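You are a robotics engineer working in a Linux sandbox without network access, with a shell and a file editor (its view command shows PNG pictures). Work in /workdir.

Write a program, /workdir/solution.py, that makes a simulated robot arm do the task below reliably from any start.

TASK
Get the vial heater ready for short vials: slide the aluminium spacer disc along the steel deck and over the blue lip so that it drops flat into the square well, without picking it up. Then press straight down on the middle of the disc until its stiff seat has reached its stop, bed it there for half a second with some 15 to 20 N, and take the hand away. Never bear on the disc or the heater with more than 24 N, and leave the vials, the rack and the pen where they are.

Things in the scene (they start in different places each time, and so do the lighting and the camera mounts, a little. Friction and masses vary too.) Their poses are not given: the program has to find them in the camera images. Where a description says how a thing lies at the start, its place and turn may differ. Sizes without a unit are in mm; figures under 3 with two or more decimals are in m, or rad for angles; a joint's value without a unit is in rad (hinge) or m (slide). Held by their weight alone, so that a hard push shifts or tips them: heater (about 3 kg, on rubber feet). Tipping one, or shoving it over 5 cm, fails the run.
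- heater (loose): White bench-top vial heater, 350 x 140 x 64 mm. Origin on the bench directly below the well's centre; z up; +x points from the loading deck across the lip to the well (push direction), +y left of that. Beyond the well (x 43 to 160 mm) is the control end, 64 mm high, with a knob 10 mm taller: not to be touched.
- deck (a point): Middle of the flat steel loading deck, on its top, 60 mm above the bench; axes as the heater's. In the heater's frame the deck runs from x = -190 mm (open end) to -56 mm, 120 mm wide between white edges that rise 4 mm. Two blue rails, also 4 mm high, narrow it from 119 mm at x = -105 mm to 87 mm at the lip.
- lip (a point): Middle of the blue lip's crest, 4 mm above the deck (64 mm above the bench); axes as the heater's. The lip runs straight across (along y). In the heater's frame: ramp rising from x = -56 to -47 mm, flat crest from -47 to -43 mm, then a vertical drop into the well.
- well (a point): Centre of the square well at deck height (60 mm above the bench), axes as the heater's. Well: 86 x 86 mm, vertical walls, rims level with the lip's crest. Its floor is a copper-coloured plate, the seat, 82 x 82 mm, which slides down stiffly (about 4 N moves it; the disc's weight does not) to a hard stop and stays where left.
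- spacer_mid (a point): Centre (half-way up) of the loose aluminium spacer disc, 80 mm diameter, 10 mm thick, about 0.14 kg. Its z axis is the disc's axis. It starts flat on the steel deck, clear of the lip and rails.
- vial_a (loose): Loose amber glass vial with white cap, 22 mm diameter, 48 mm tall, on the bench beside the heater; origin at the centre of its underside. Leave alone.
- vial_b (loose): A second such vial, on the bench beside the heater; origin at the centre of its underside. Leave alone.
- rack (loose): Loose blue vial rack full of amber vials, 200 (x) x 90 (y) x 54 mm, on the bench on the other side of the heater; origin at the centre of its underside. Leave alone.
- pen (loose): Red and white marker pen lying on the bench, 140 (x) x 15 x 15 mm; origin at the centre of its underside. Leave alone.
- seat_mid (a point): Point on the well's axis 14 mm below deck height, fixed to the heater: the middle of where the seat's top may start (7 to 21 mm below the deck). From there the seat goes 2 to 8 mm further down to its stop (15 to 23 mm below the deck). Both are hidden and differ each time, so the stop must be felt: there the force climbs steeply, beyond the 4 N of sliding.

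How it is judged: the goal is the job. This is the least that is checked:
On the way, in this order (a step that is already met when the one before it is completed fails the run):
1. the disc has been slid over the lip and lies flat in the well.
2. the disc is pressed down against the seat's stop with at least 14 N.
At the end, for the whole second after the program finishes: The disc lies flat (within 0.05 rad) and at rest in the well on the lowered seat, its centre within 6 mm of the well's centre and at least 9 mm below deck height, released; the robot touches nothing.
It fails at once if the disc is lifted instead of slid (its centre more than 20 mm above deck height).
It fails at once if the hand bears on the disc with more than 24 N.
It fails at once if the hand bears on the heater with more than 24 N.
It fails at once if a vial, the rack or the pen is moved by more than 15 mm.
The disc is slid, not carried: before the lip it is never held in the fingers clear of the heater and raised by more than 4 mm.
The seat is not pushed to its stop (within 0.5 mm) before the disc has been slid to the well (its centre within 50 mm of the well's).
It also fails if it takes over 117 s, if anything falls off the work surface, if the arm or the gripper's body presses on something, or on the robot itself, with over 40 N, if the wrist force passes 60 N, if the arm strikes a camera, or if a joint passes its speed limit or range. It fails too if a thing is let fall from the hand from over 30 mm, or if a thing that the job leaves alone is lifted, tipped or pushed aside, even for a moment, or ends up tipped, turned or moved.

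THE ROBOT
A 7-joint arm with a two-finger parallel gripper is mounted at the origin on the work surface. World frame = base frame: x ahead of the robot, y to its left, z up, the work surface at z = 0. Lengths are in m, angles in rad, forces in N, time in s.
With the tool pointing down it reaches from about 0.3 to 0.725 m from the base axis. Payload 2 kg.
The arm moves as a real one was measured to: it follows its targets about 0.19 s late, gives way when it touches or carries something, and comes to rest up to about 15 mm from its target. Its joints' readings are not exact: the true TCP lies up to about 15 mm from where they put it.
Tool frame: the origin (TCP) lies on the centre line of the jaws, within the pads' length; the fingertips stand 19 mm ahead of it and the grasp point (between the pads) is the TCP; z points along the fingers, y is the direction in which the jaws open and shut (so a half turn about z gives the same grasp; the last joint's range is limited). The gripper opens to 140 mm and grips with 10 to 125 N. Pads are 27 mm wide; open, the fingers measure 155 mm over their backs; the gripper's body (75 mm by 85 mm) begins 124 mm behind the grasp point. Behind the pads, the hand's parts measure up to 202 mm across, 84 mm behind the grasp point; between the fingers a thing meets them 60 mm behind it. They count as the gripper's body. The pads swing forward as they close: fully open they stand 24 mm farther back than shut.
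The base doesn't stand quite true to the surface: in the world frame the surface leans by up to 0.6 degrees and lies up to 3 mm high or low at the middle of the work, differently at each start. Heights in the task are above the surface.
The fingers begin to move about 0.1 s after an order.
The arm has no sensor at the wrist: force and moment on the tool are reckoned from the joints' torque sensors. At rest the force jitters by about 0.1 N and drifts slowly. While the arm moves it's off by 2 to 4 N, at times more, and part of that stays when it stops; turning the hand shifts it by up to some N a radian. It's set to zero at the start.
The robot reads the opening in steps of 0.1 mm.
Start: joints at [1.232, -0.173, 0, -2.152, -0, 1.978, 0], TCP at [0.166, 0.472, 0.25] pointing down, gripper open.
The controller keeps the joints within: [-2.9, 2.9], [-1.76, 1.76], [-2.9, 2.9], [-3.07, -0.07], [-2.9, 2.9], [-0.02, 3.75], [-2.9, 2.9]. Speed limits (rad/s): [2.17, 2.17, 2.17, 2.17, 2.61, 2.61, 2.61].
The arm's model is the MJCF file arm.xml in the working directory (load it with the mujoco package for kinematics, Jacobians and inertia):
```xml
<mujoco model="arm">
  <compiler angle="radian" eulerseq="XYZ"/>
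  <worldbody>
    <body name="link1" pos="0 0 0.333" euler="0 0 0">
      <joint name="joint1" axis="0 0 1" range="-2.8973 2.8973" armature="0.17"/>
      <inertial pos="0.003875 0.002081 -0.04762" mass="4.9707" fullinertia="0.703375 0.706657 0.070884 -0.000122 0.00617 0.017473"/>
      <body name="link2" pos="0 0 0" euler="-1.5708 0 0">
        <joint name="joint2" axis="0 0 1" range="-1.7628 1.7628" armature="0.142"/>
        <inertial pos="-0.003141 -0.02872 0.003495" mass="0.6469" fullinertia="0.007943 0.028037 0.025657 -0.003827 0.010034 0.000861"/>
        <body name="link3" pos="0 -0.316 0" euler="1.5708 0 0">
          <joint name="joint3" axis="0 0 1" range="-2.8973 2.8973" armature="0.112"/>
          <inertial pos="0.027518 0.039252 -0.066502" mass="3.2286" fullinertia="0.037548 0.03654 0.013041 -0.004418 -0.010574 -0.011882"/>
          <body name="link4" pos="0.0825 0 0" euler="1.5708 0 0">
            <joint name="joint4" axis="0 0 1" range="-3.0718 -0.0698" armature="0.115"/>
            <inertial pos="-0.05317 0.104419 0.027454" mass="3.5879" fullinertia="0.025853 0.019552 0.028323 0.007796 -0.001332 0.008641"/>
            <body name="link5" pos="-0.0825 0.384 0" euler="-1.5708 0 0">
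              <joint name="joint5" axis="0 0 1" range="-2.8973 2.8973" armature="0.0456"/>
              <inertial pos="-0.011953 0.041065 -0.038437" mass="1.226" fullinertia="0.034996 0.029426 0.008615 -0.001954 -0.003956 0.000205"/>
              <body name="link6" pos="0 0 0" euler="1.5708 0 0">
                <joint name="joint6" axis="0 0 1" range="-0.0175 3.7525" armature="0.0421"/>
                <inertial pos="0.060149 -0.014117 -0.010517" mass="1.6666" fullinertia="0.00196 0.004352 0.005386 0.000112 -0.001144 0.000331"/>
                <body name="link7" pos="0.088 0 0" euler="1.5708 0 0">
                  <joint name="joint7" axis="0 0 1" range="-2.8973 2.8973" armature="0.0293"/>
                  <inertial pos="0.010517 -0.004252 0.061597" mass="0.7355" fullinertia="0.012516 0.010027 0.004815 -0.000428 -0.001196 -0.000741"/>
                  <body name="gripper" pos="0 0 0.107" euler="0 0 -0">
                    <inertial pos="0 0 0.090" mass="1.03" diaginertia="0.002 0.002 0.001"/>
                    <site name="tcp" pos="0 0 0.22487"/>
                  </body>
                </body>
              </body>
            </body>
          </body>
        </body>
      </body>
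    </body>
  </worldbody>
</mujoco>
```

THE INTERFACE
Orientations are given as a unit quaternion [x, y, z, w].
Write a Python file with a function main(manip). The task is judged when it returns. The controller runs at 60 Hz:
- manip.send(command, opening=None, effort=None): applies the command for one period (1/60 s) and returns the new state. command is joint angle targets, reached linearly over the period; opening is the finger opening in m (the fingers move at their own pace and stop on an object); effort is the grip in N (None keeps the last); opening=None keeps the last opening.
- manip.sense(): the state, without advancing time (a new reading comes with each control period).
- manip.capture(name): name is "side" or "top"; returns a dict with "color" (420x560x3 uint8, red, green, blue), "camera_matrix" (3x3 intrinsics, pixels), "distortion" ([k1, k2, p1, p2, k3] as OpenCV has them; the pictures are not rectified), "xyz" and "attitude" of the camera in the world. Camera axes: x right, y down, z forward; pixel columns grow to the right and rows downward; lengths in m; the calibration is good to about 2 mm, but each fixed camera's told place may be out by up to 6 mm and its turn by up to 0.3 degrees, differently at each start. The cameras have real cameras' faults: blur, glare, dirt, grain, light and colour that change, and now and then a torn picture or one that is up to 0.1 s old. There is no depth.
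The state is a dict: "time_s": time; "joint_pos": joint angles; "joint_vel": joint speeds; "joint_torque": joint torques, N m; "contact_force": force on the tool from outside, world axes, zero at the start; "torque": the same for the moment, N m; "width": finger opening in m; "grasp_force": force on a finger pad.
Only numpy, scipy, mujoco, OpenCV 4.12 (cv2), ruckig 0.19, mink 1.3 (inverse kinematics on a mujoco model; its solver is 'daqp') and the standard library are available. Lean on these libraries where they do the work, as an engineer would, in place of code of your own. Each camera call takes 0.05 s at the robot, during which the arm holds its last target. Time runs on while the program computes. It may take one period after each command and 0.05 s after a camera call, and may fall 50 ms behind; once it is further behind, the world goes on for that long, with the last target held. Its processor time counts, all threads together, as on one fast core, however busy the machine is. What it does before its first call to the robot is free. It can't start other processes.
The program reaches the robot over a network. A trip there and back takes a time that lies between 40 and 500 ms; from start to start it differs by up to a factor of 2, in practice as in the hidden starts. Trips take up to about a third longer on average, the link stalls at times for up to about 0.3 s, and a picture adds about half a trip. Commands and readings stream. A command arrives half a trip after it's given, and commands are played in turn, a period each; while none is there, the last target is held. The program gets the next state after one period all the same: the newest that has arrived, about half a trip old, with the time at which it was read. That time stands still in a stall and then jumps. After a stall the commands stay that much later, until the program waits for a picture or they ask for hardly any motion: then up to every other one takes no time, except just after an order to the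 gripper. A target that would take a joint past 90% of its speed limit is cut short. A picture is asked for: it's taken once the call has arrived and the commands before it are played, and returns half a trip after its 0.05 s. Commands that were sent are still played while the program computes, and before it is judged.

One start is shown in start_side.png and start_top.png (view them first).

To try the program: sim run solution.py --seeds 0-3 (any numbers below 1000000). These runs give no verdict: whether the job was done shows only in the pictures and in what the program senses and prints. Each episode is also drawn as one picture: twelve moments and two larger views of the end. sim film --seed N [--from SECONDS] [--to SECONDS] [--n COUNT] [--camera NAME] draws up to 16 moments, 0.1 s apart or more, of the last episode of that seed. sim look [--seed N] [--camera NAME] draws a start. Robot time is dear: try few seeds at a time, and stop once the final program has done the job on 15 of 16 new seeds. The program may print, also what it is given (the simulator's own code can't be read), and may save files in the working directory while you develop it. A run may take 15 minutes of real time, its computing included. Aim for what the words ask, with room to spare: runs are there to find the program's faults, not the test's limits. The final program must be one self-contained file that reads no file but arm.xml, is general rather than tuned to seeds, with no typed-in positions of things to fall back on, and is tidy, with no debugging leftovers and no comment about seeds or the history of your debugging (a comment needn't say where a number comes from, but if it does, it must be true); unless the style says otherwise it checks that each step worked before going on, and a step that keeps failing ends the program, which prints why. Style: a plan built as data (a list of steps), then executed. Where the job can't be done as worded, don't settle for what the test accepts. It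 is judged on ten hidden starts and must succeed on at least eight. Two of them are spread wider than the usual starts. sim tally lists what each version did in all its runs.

View /workdir/start_side.png

View /workdir/start_top.png

```bash
cd /workdir; ls -la; sim --help; sim run --help; nproc; python -V
```

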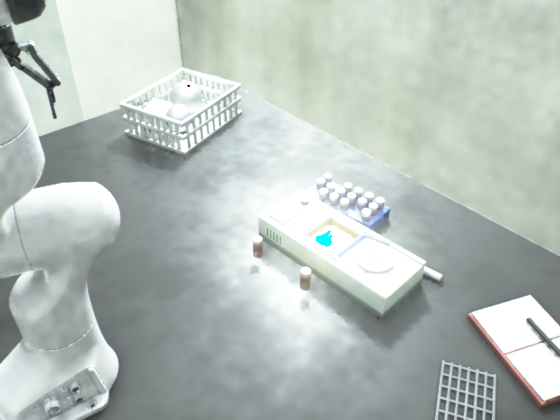

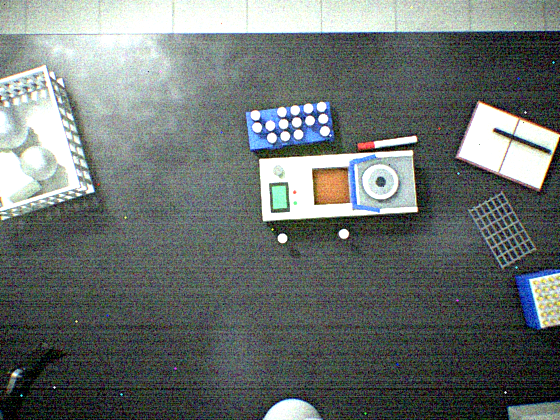

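```text
total 760
drwxr-xr-x  3 agent agent   4096 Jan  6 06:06 .
drwxr-xr-x 23 root  root    4096 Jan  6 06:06 ..
-rw-r--r--  1 agent agent   2534 Jan  1  1970 arm.xml
drwxr-xr-x  2 agent agent   4096 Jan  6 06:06 pics
-rw-r--r--  1 agent agent 223426 Jan  1  1970 start_side.png
-rw-r--r--  1 agent agent 534255 Jan  1  1970 start_top.png
usage: sim [-h] {run,look,film,tally} ...

positional arguments:
  {run,look,film,tally}

options:
  -h, --help            show this help message and exit
usage: sim run [-h] [--seeds SEEDS] [--film] program

positional arguments:
  program

options:
  -h, --help     show this help message and exit
  --seeds SEEDS
  --film
4
Python 3.13.15
```

```bash
cd /workdir; sim look --help; sim film --help; for s in 0 1 2 3 4 5; do sim look --seed $s; done; ls pics
```

```text
usage: sim look [-h] [--seed SEED] [--camera CAMERA]

options:
  -h, --help       show this help message and exit
  --seed SEED
  --camera CAMERA
usage: sim film [-h] [--seed SEED] [--from START] [--to STOP] [--n N]
                [--camera CAMERA]

options:
  -h, --help       show this help message and exit
  --seed SEED
  --from START
  --to STOP
  --n N
  --camera CAMERA
picture: /workdir/pics/look_1.png
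picture: /workdir/pics/look_2.png
picture: /workdir/pics/look_3.png
picture: /workdir/pics/look_4.png
picture: /workdir/pics/look_5.png
picture: /workdir/pics/look_6.png
look_1.png
look_2.png
look_3.png
look_4.png
look_5.png
look_6.png
```

```bash
cd /workdir; python -c "
import cv2,numpy as np
ims=[cv2.imread(f'pics/look_{i}.png') for i in range(1,7)]
print(ims[0].shape)
cv2.imwrite('m.png',np.vstack([np.hstack(ims[i:i+2]) for i in (0,2,4)]))"
```

View /workdir/m.png

```text
(420, 560, 3)
```

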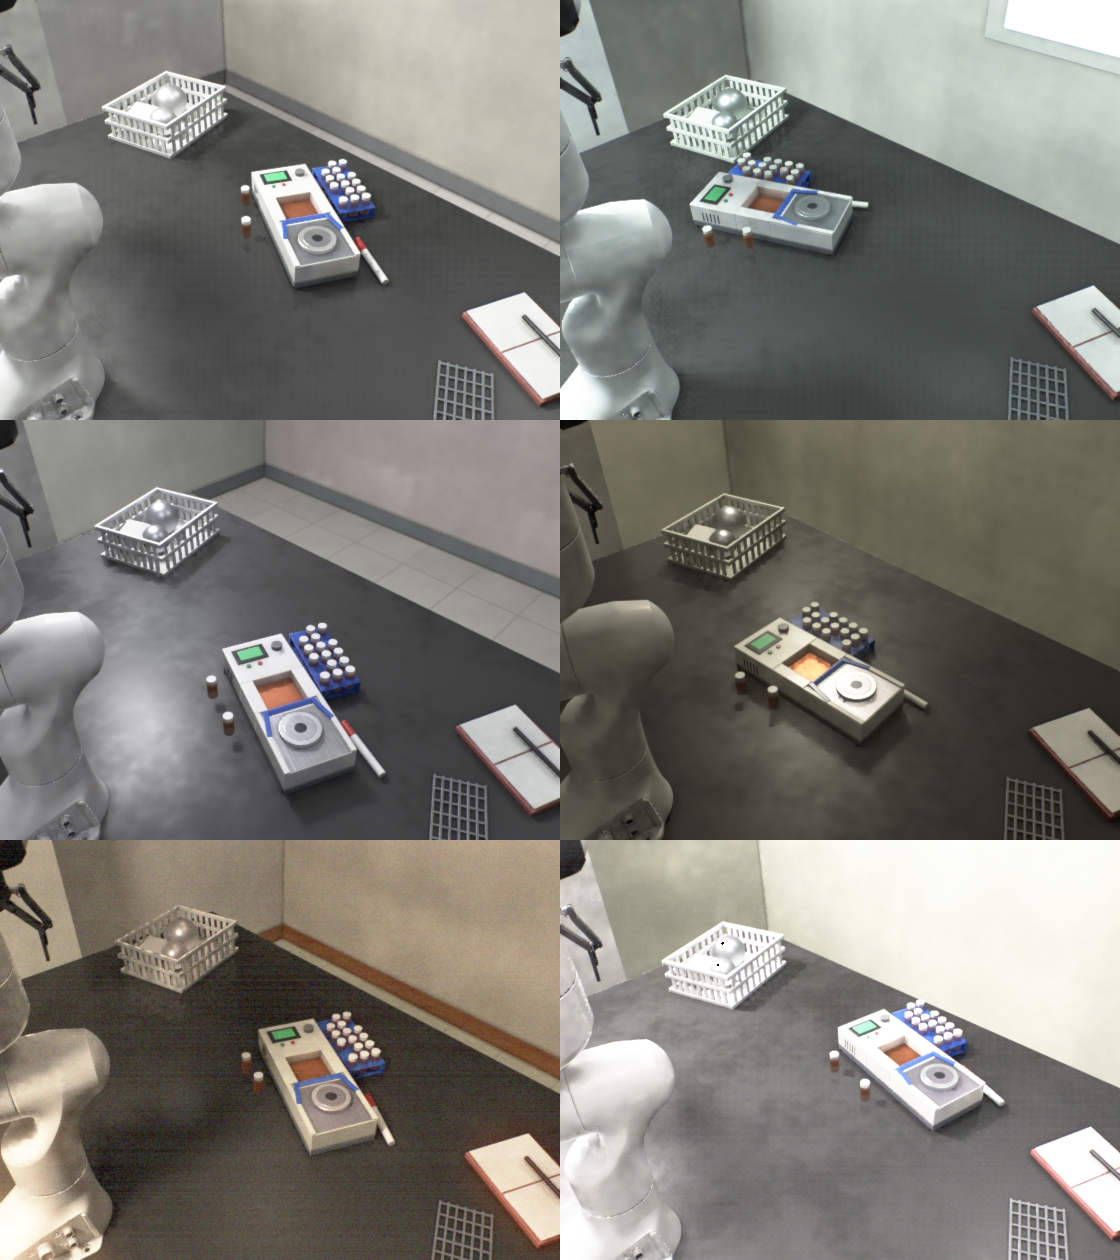

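```bash
cd /workdir; mkdir -p data; cat > cap.py <<'E'
import pickle,time,numpy as np
def main(manip):
    s=manip.sense(); print(s)
    d={n:[manip.capture(n) for _ in range(4)] for n in("top","side")}
    for n in d: print({k:np.round(v,4).tolist() for k,v in d[n][0].items() if k!='color'})
    print(manip.sense()['time_s'])
    pickle.dump(d,open(f'data/c_{time.time():.3f}.pkl','wb'))
E
sim run cap.py --seeds 0-5; ls data; for s in 6 7 8 9 10 11 12 13 14 15 16 17; do sim look --seed $s --camera top; done
```

```text
seed 0: ran (7.74 s)
  peaks (forces smoothed over 0.04 s; joint_speed as a share of its limit): {'wrist_N': 0.05, 'joint_speed': 0.0}
  printed:
    {'time_s': 0.0, 'joint_pos': array([ 1.23199861e+00, -1.73968059e-01, -1.49583504e-04, -2.15141676e+00,
           -1.39164795e-07,  1.97841609e+00,  2.74714925e-06]), 'joint_vel': array([-2.56239313e-03, -4.47664292e-04, -2.09464400e-03, -8.47086194e-05,
            1.22412250e-03,  3.95513995e-03,  4.42034710e-04]), 'joint_torque': array([-4.83276534e-02, -2.55054971e+01, -2.33038159e-01,  2.37380191e+01,
            6.54358149e-01,  2.50715101e+00,  8.14449937e-03]), 'contact_force': array([0., 0., 0.]), 'torque': array([-0.00220189, -0.00142426, -0.00331199]), 'grasp_force': 0.0, 'width': 0.139954}
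    {'camera_matrix': [[532.7233, 0.0, 273.2817], [0.0, 532.2683, 204.4133], [0.0, 0.0, 1.0]], 'distortion': [0.0, 0.0, 0.0, 0.0, 0.0], 'xyz': [0.4137, 0.016, 1.255], 'attitude': [-0.7035, 0.7089, -0.0346, 0.0369]}
    {'camera_matrix': [[535.1267, 0.0, 278.66], [0.0, 534.7533, 213.8867], [0.0, 0.0, 1.0]], 'distortion': [0.0, 0.0, 0.0, 0.0, 0.0], 'xyz': [-0.1175, -0.6475, 0.791], 'attitude': [0.8319, -0.3376, 0.167, -0.4075]}
    6.1917
seed 1: ran (5.34 s)
  peaks (forces smoothed over 0.04 s; joint_speed as a share of its limit): {'wrist_N': 0.03, 'joint_speed': 0.0}
  printed:
    {'time_s': 0.0, 'joint_pos': array([ 1.23200029e+00, -1.73958991e-01, -1.11436205e-04, -2.15141699e+00,
            2.99190434e-07,  1.97842680e+00, -8.35226319e-07]), 'joint_vel': array([-2.17207418e-03,  8.76992963e-05,  2.53774487e-03,  1.46598347e-03,
            1.04570497e-03,  1.98069437e-03,  1.09835158e-03]), 'joint_torque': array([-2.05877302e-01, -2.52431325e+01, -4.10876196e-01,  2.38038776e+01,
            6.66059860e-01,  2.53435535e+00,  9.14418025e-03]), 'contact_force': array([0., 0., 0.]), 'torque': array([ 0.0032683 , -0.00747773,  0.00221236]), 'grasp_force': 0.0, 'width': 0.139954}
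    {'camera_matrix': [[532.7233, 0.0, 273.2817], [0.0, 532.2683, 204.4133], [0.0, 0.0, 1.0]], 'distortion': [0.0, 0.0, 0.0, 0.0, 0.0], 'xyz': [0.4065, 0.0342, 1.2744], 'attitude': [-0.699, 0.7133, -0.0356, 0.0366]}
    {'camera_matrix': [[535.1267, 0.0, 278.66], [0.0, 534.7533, 213.8867], [0.0, 0.0, 1.0]], 'distortion': [0.0, 0.0, 0.0, 0.0, 0.0], 'xyz': [-0.1114, -0.6283, 0.8119], 'attitude': [0.83, -0.3545, 0.1556, -0.4015]}
    3.8917
seed 2: ran (5.02 s)
  peaks (forces smoothed over 0.04 s; joint_speed as a share of its limit): {'wrist_N': 0.04, 'joint_speed': 0.0}
  printed:
    {'time_s': 0.0, 'joint_pos': array([ 1.23200277e+00, -1.73967850e-01, -1.62364561e-04, -2.15141730e+00,
           -1.49224328e-06,  1.97842163e+00,  3.88161320e-07]), 'joint_vel': array([ 0.00160011,  0.00097261,  0.00158519, -0.0021418 ,  0.00117686,
            0.00063552,  0.00035612]), 'joint_torque': array([-9.57586129e-03, -2.55599584e+01, -2.04851600e-01,  2.37270783e+01,
            6.59951689e-01,  2.50352759e+00, -1.07328505e-02]), 'contact_force': array([0., 0., 0.]), 'torque': array([ 0.00082311,  0.00429422, -0.0023388 ]), 'grasp_force': 0.0, 'width': 0.139954}
    {'camera_matrix': [[532.7233, 0.0, 273.2817], [0.0, 532.2683, 204.4133], [0.0, 0.0, 1.0]], 'distortion': [0.0, 0.0, 0.0, 0.0, 0.0], 'xyz': [0.4052, 0.0416, 1.2781], 'attitude': [0.7115, -0.7006, 0.0443, -0.0319]}
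    {'camera_matrix': [[535.1267, 0.0, 278.66], [0.0, 534.7533, 213.8867], [0.0, 0.0, 1.0]], 'distortion': [0.0, 0.0, 0.0, 0.0, 0.0], 'xyz': [-0.1233, -0.6305, 0.8218], 'attitude': [0.8318, -0.3496, 0.1697, -0.3962]}
    3.5833
seed 3: ran (6.09 s)
  peaks (forces smoothed over 0.04 s; joint_speed as a share of its limit): {'wrist_N': 0.04, 'joint_speed': 0.0}
  printed:
    {'time_s': 0.0, 'joint_pos': array([ 1.23200128e+00, -1.73967968e-01, -2.43912097e-04, -2.15141785e+00,
            2.66072297e-06,  1.97841862e+00,  9.82595821e-07]), 'joint_vel': array([ 0.00021772,  0.00171728, -0.00041409, -0.001538  , -0.00038358,
           -0.00151933,  0.00019296]), 'joint_torque': array([ 2.48193482e-01, -2.55199075e+01,  8.96781810e-02,  2.37173769e+01,
            6.69473694e-01,  2.51543426e+00,  9.29005814e-03]), 'contact_force': array([0., 0., 0.]), 'torque': array([-0.0021752 , -0.00302392, -0.0046241 ]), 'grasp_force': 0.0, 'width': 0.139954}
    {'camera_matrix': [[532.7233, 0.0, 273.2817], [0.0, 532.2683, 204.4133], [0.0, 0.0, 1.0]], 'distortion': [0.0, 0.0, 0.0, 0.0, 0.0], 'xyz': [0.4077, 0.03, 1.2762], 'attitude': [0.7145, -0.6983, 0.0267, -0.0348]}
    {'camera_matrix': [[535.1267, 0.0, 278.66], [0.0, 534.7533, 213.8867], [0.0, 0.0, 1.0]], 'distortion': [0.0, 0.0, 0.0, 0.0, 0.0], 'xyz': [-0.1459, -0.6215, 0.7818], 'attitude': [0.8278, -0.3439, 0.1785, -0.4056]}
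    4.6083
seed 4: ran (7.46 s)
  peaks (forces smoothed over 0.04 s; joint_speed as a share of its limit): {'wrist_N': 0.04, 'joint_speed': 0.0}
  printed:
    {'time_s': 0.0, 'joint_pos': array([ 1.23200097e+00, -1.73958660e-01, -1.28031120e-04, -2.15141413e+00,
            5.49772320e-07,  1.97842579e+00, -2.74240130e-06]), 'joint_vel': array([-7.58864749e-04, -8.64004064e-04, -1.04296317e-03,  4.62919444e-04,
            1.05045649e-03, -2.17306652e-04,  1.50362125e-05]), 'joint_torque': array([-1.32026688e-01, -2.52632311e+01, -3.50496100e-01,  2.37888223e+01,
            6.50182566e-01,  2.55216488e+00, -1.37181238e-02]), 'contact_force': array([0., 0., 0.]), 'torque': array([ 0.00858888, -0.00616889,  0.00922347]), 'grasp_force': 0.0, 'width': 0.139954}
    {'camera_matrix': [[532.7233, 0.0, 273.2817], [0.0, 532.2683, 204.4133], [0.0, 0.0, 1.0]], 'distortion': [0.0, 0.0, 0.0, 0.0, 0.0], 'xyz': [0.4045, 0.0227, 1.2806], 'attitude': [0.71, -0.7021, 0.0334, -0.0425]}
    {'camera_matrix': [[535.1267, 0.0, 278.66], [0.0, 534.7533, 213.8867], [0.0, 0.0, 1.0]], 'distortion': [0.0, 0.0, 0.0, 0.0, 0.0], 'xyz': [-0.0976, -0.6544, 0.8288], 'attitude': [0.8437, -0.3274, 0.152, -0.3972]}
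    5.925
seed 5: ran (7.52 s)
  peaks (forces smoothed over 0.04 s; joint_speed as a share of its limit): {'wrist_N': 0.04, 'joint_speed': 0.0}
  printed:
    {'time_s': 0.0, 'joint_pos': array([ 1.23200134e+00, -1.73970456e-01, -1.45377815e-04, -2.15142036e+00,
            9.00259229e-07,  1.97841691e+00, -3.31430184e-06]), 'joint_vel': array([-0.00123996, -0.00227408,  0.00046441, -0.00063962,  0.00081655,
           -0.00259511, -0.00162614]), 'joint_torque': array([-5.85460679e-02, -2.56040648e+01, -2.60542652e-01,  2.36980723e+01,
            6.45818794e-01,  2.49717587e+00,  1.52314104e-02]), 'contact_force': array([0., 0., 0.]), 'torque': array([-0.00072586,  0.00194289,  0.00311448]), 'grasp_force': 0.0, 'width': 0.139954}
    {'camera_matrix': [[532.7233, 0.0, 273.2817], [0.0, 532.2683, 204.4133], [0.0, 0.0, 1.0]], 'distortion': [0.0, 0.0, 0.0, 0.0, 0.0], 'xyz': [0.4062, 0.0345, 1.2637], 'attitude': [-0.7007, 0.7118, -0.0372, 0.0311]}
    {'camera_matrix': [[535.1267, 0.0, 278.66], [0.0, 534.7533, 213.8867], [0.0, 0.0, 1.0]], 'distortion': [0.0, 0.0, 0.0, 0.0, 0.0], 'xyz': [-0.1349, -0.639, 0.8053], 'attitude': [0.8222, -0.356, 0.1619, -0.4135]}
    5.9833
6 run
c_1799215672.290.pkl
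c_1799215674.259.pkl
c_1799215674.688.pkl
c_1799215682.017.pkl
c_1799215710.141.pkl
c_1799215711.868.pkl
picture: /workdir/pics/look_7.png
picture: /workdir/pics/look_8.png
picture: /workdir/pics/look_9.png
picture: /workdir/pics/look_10.png
picture: /workdir/pics/look_11.png
picture: /workdir/pics/look_12.png
picture: /workdir/pics/look_13.png
picture: /workdir/pics/look_14.png
picture: /workdir/pics/look_15.png
picture: /workdir/pics/look_16.png
picture: /workdir/pics/look_17.png
picture: /workdir/pics/look_18.png
```

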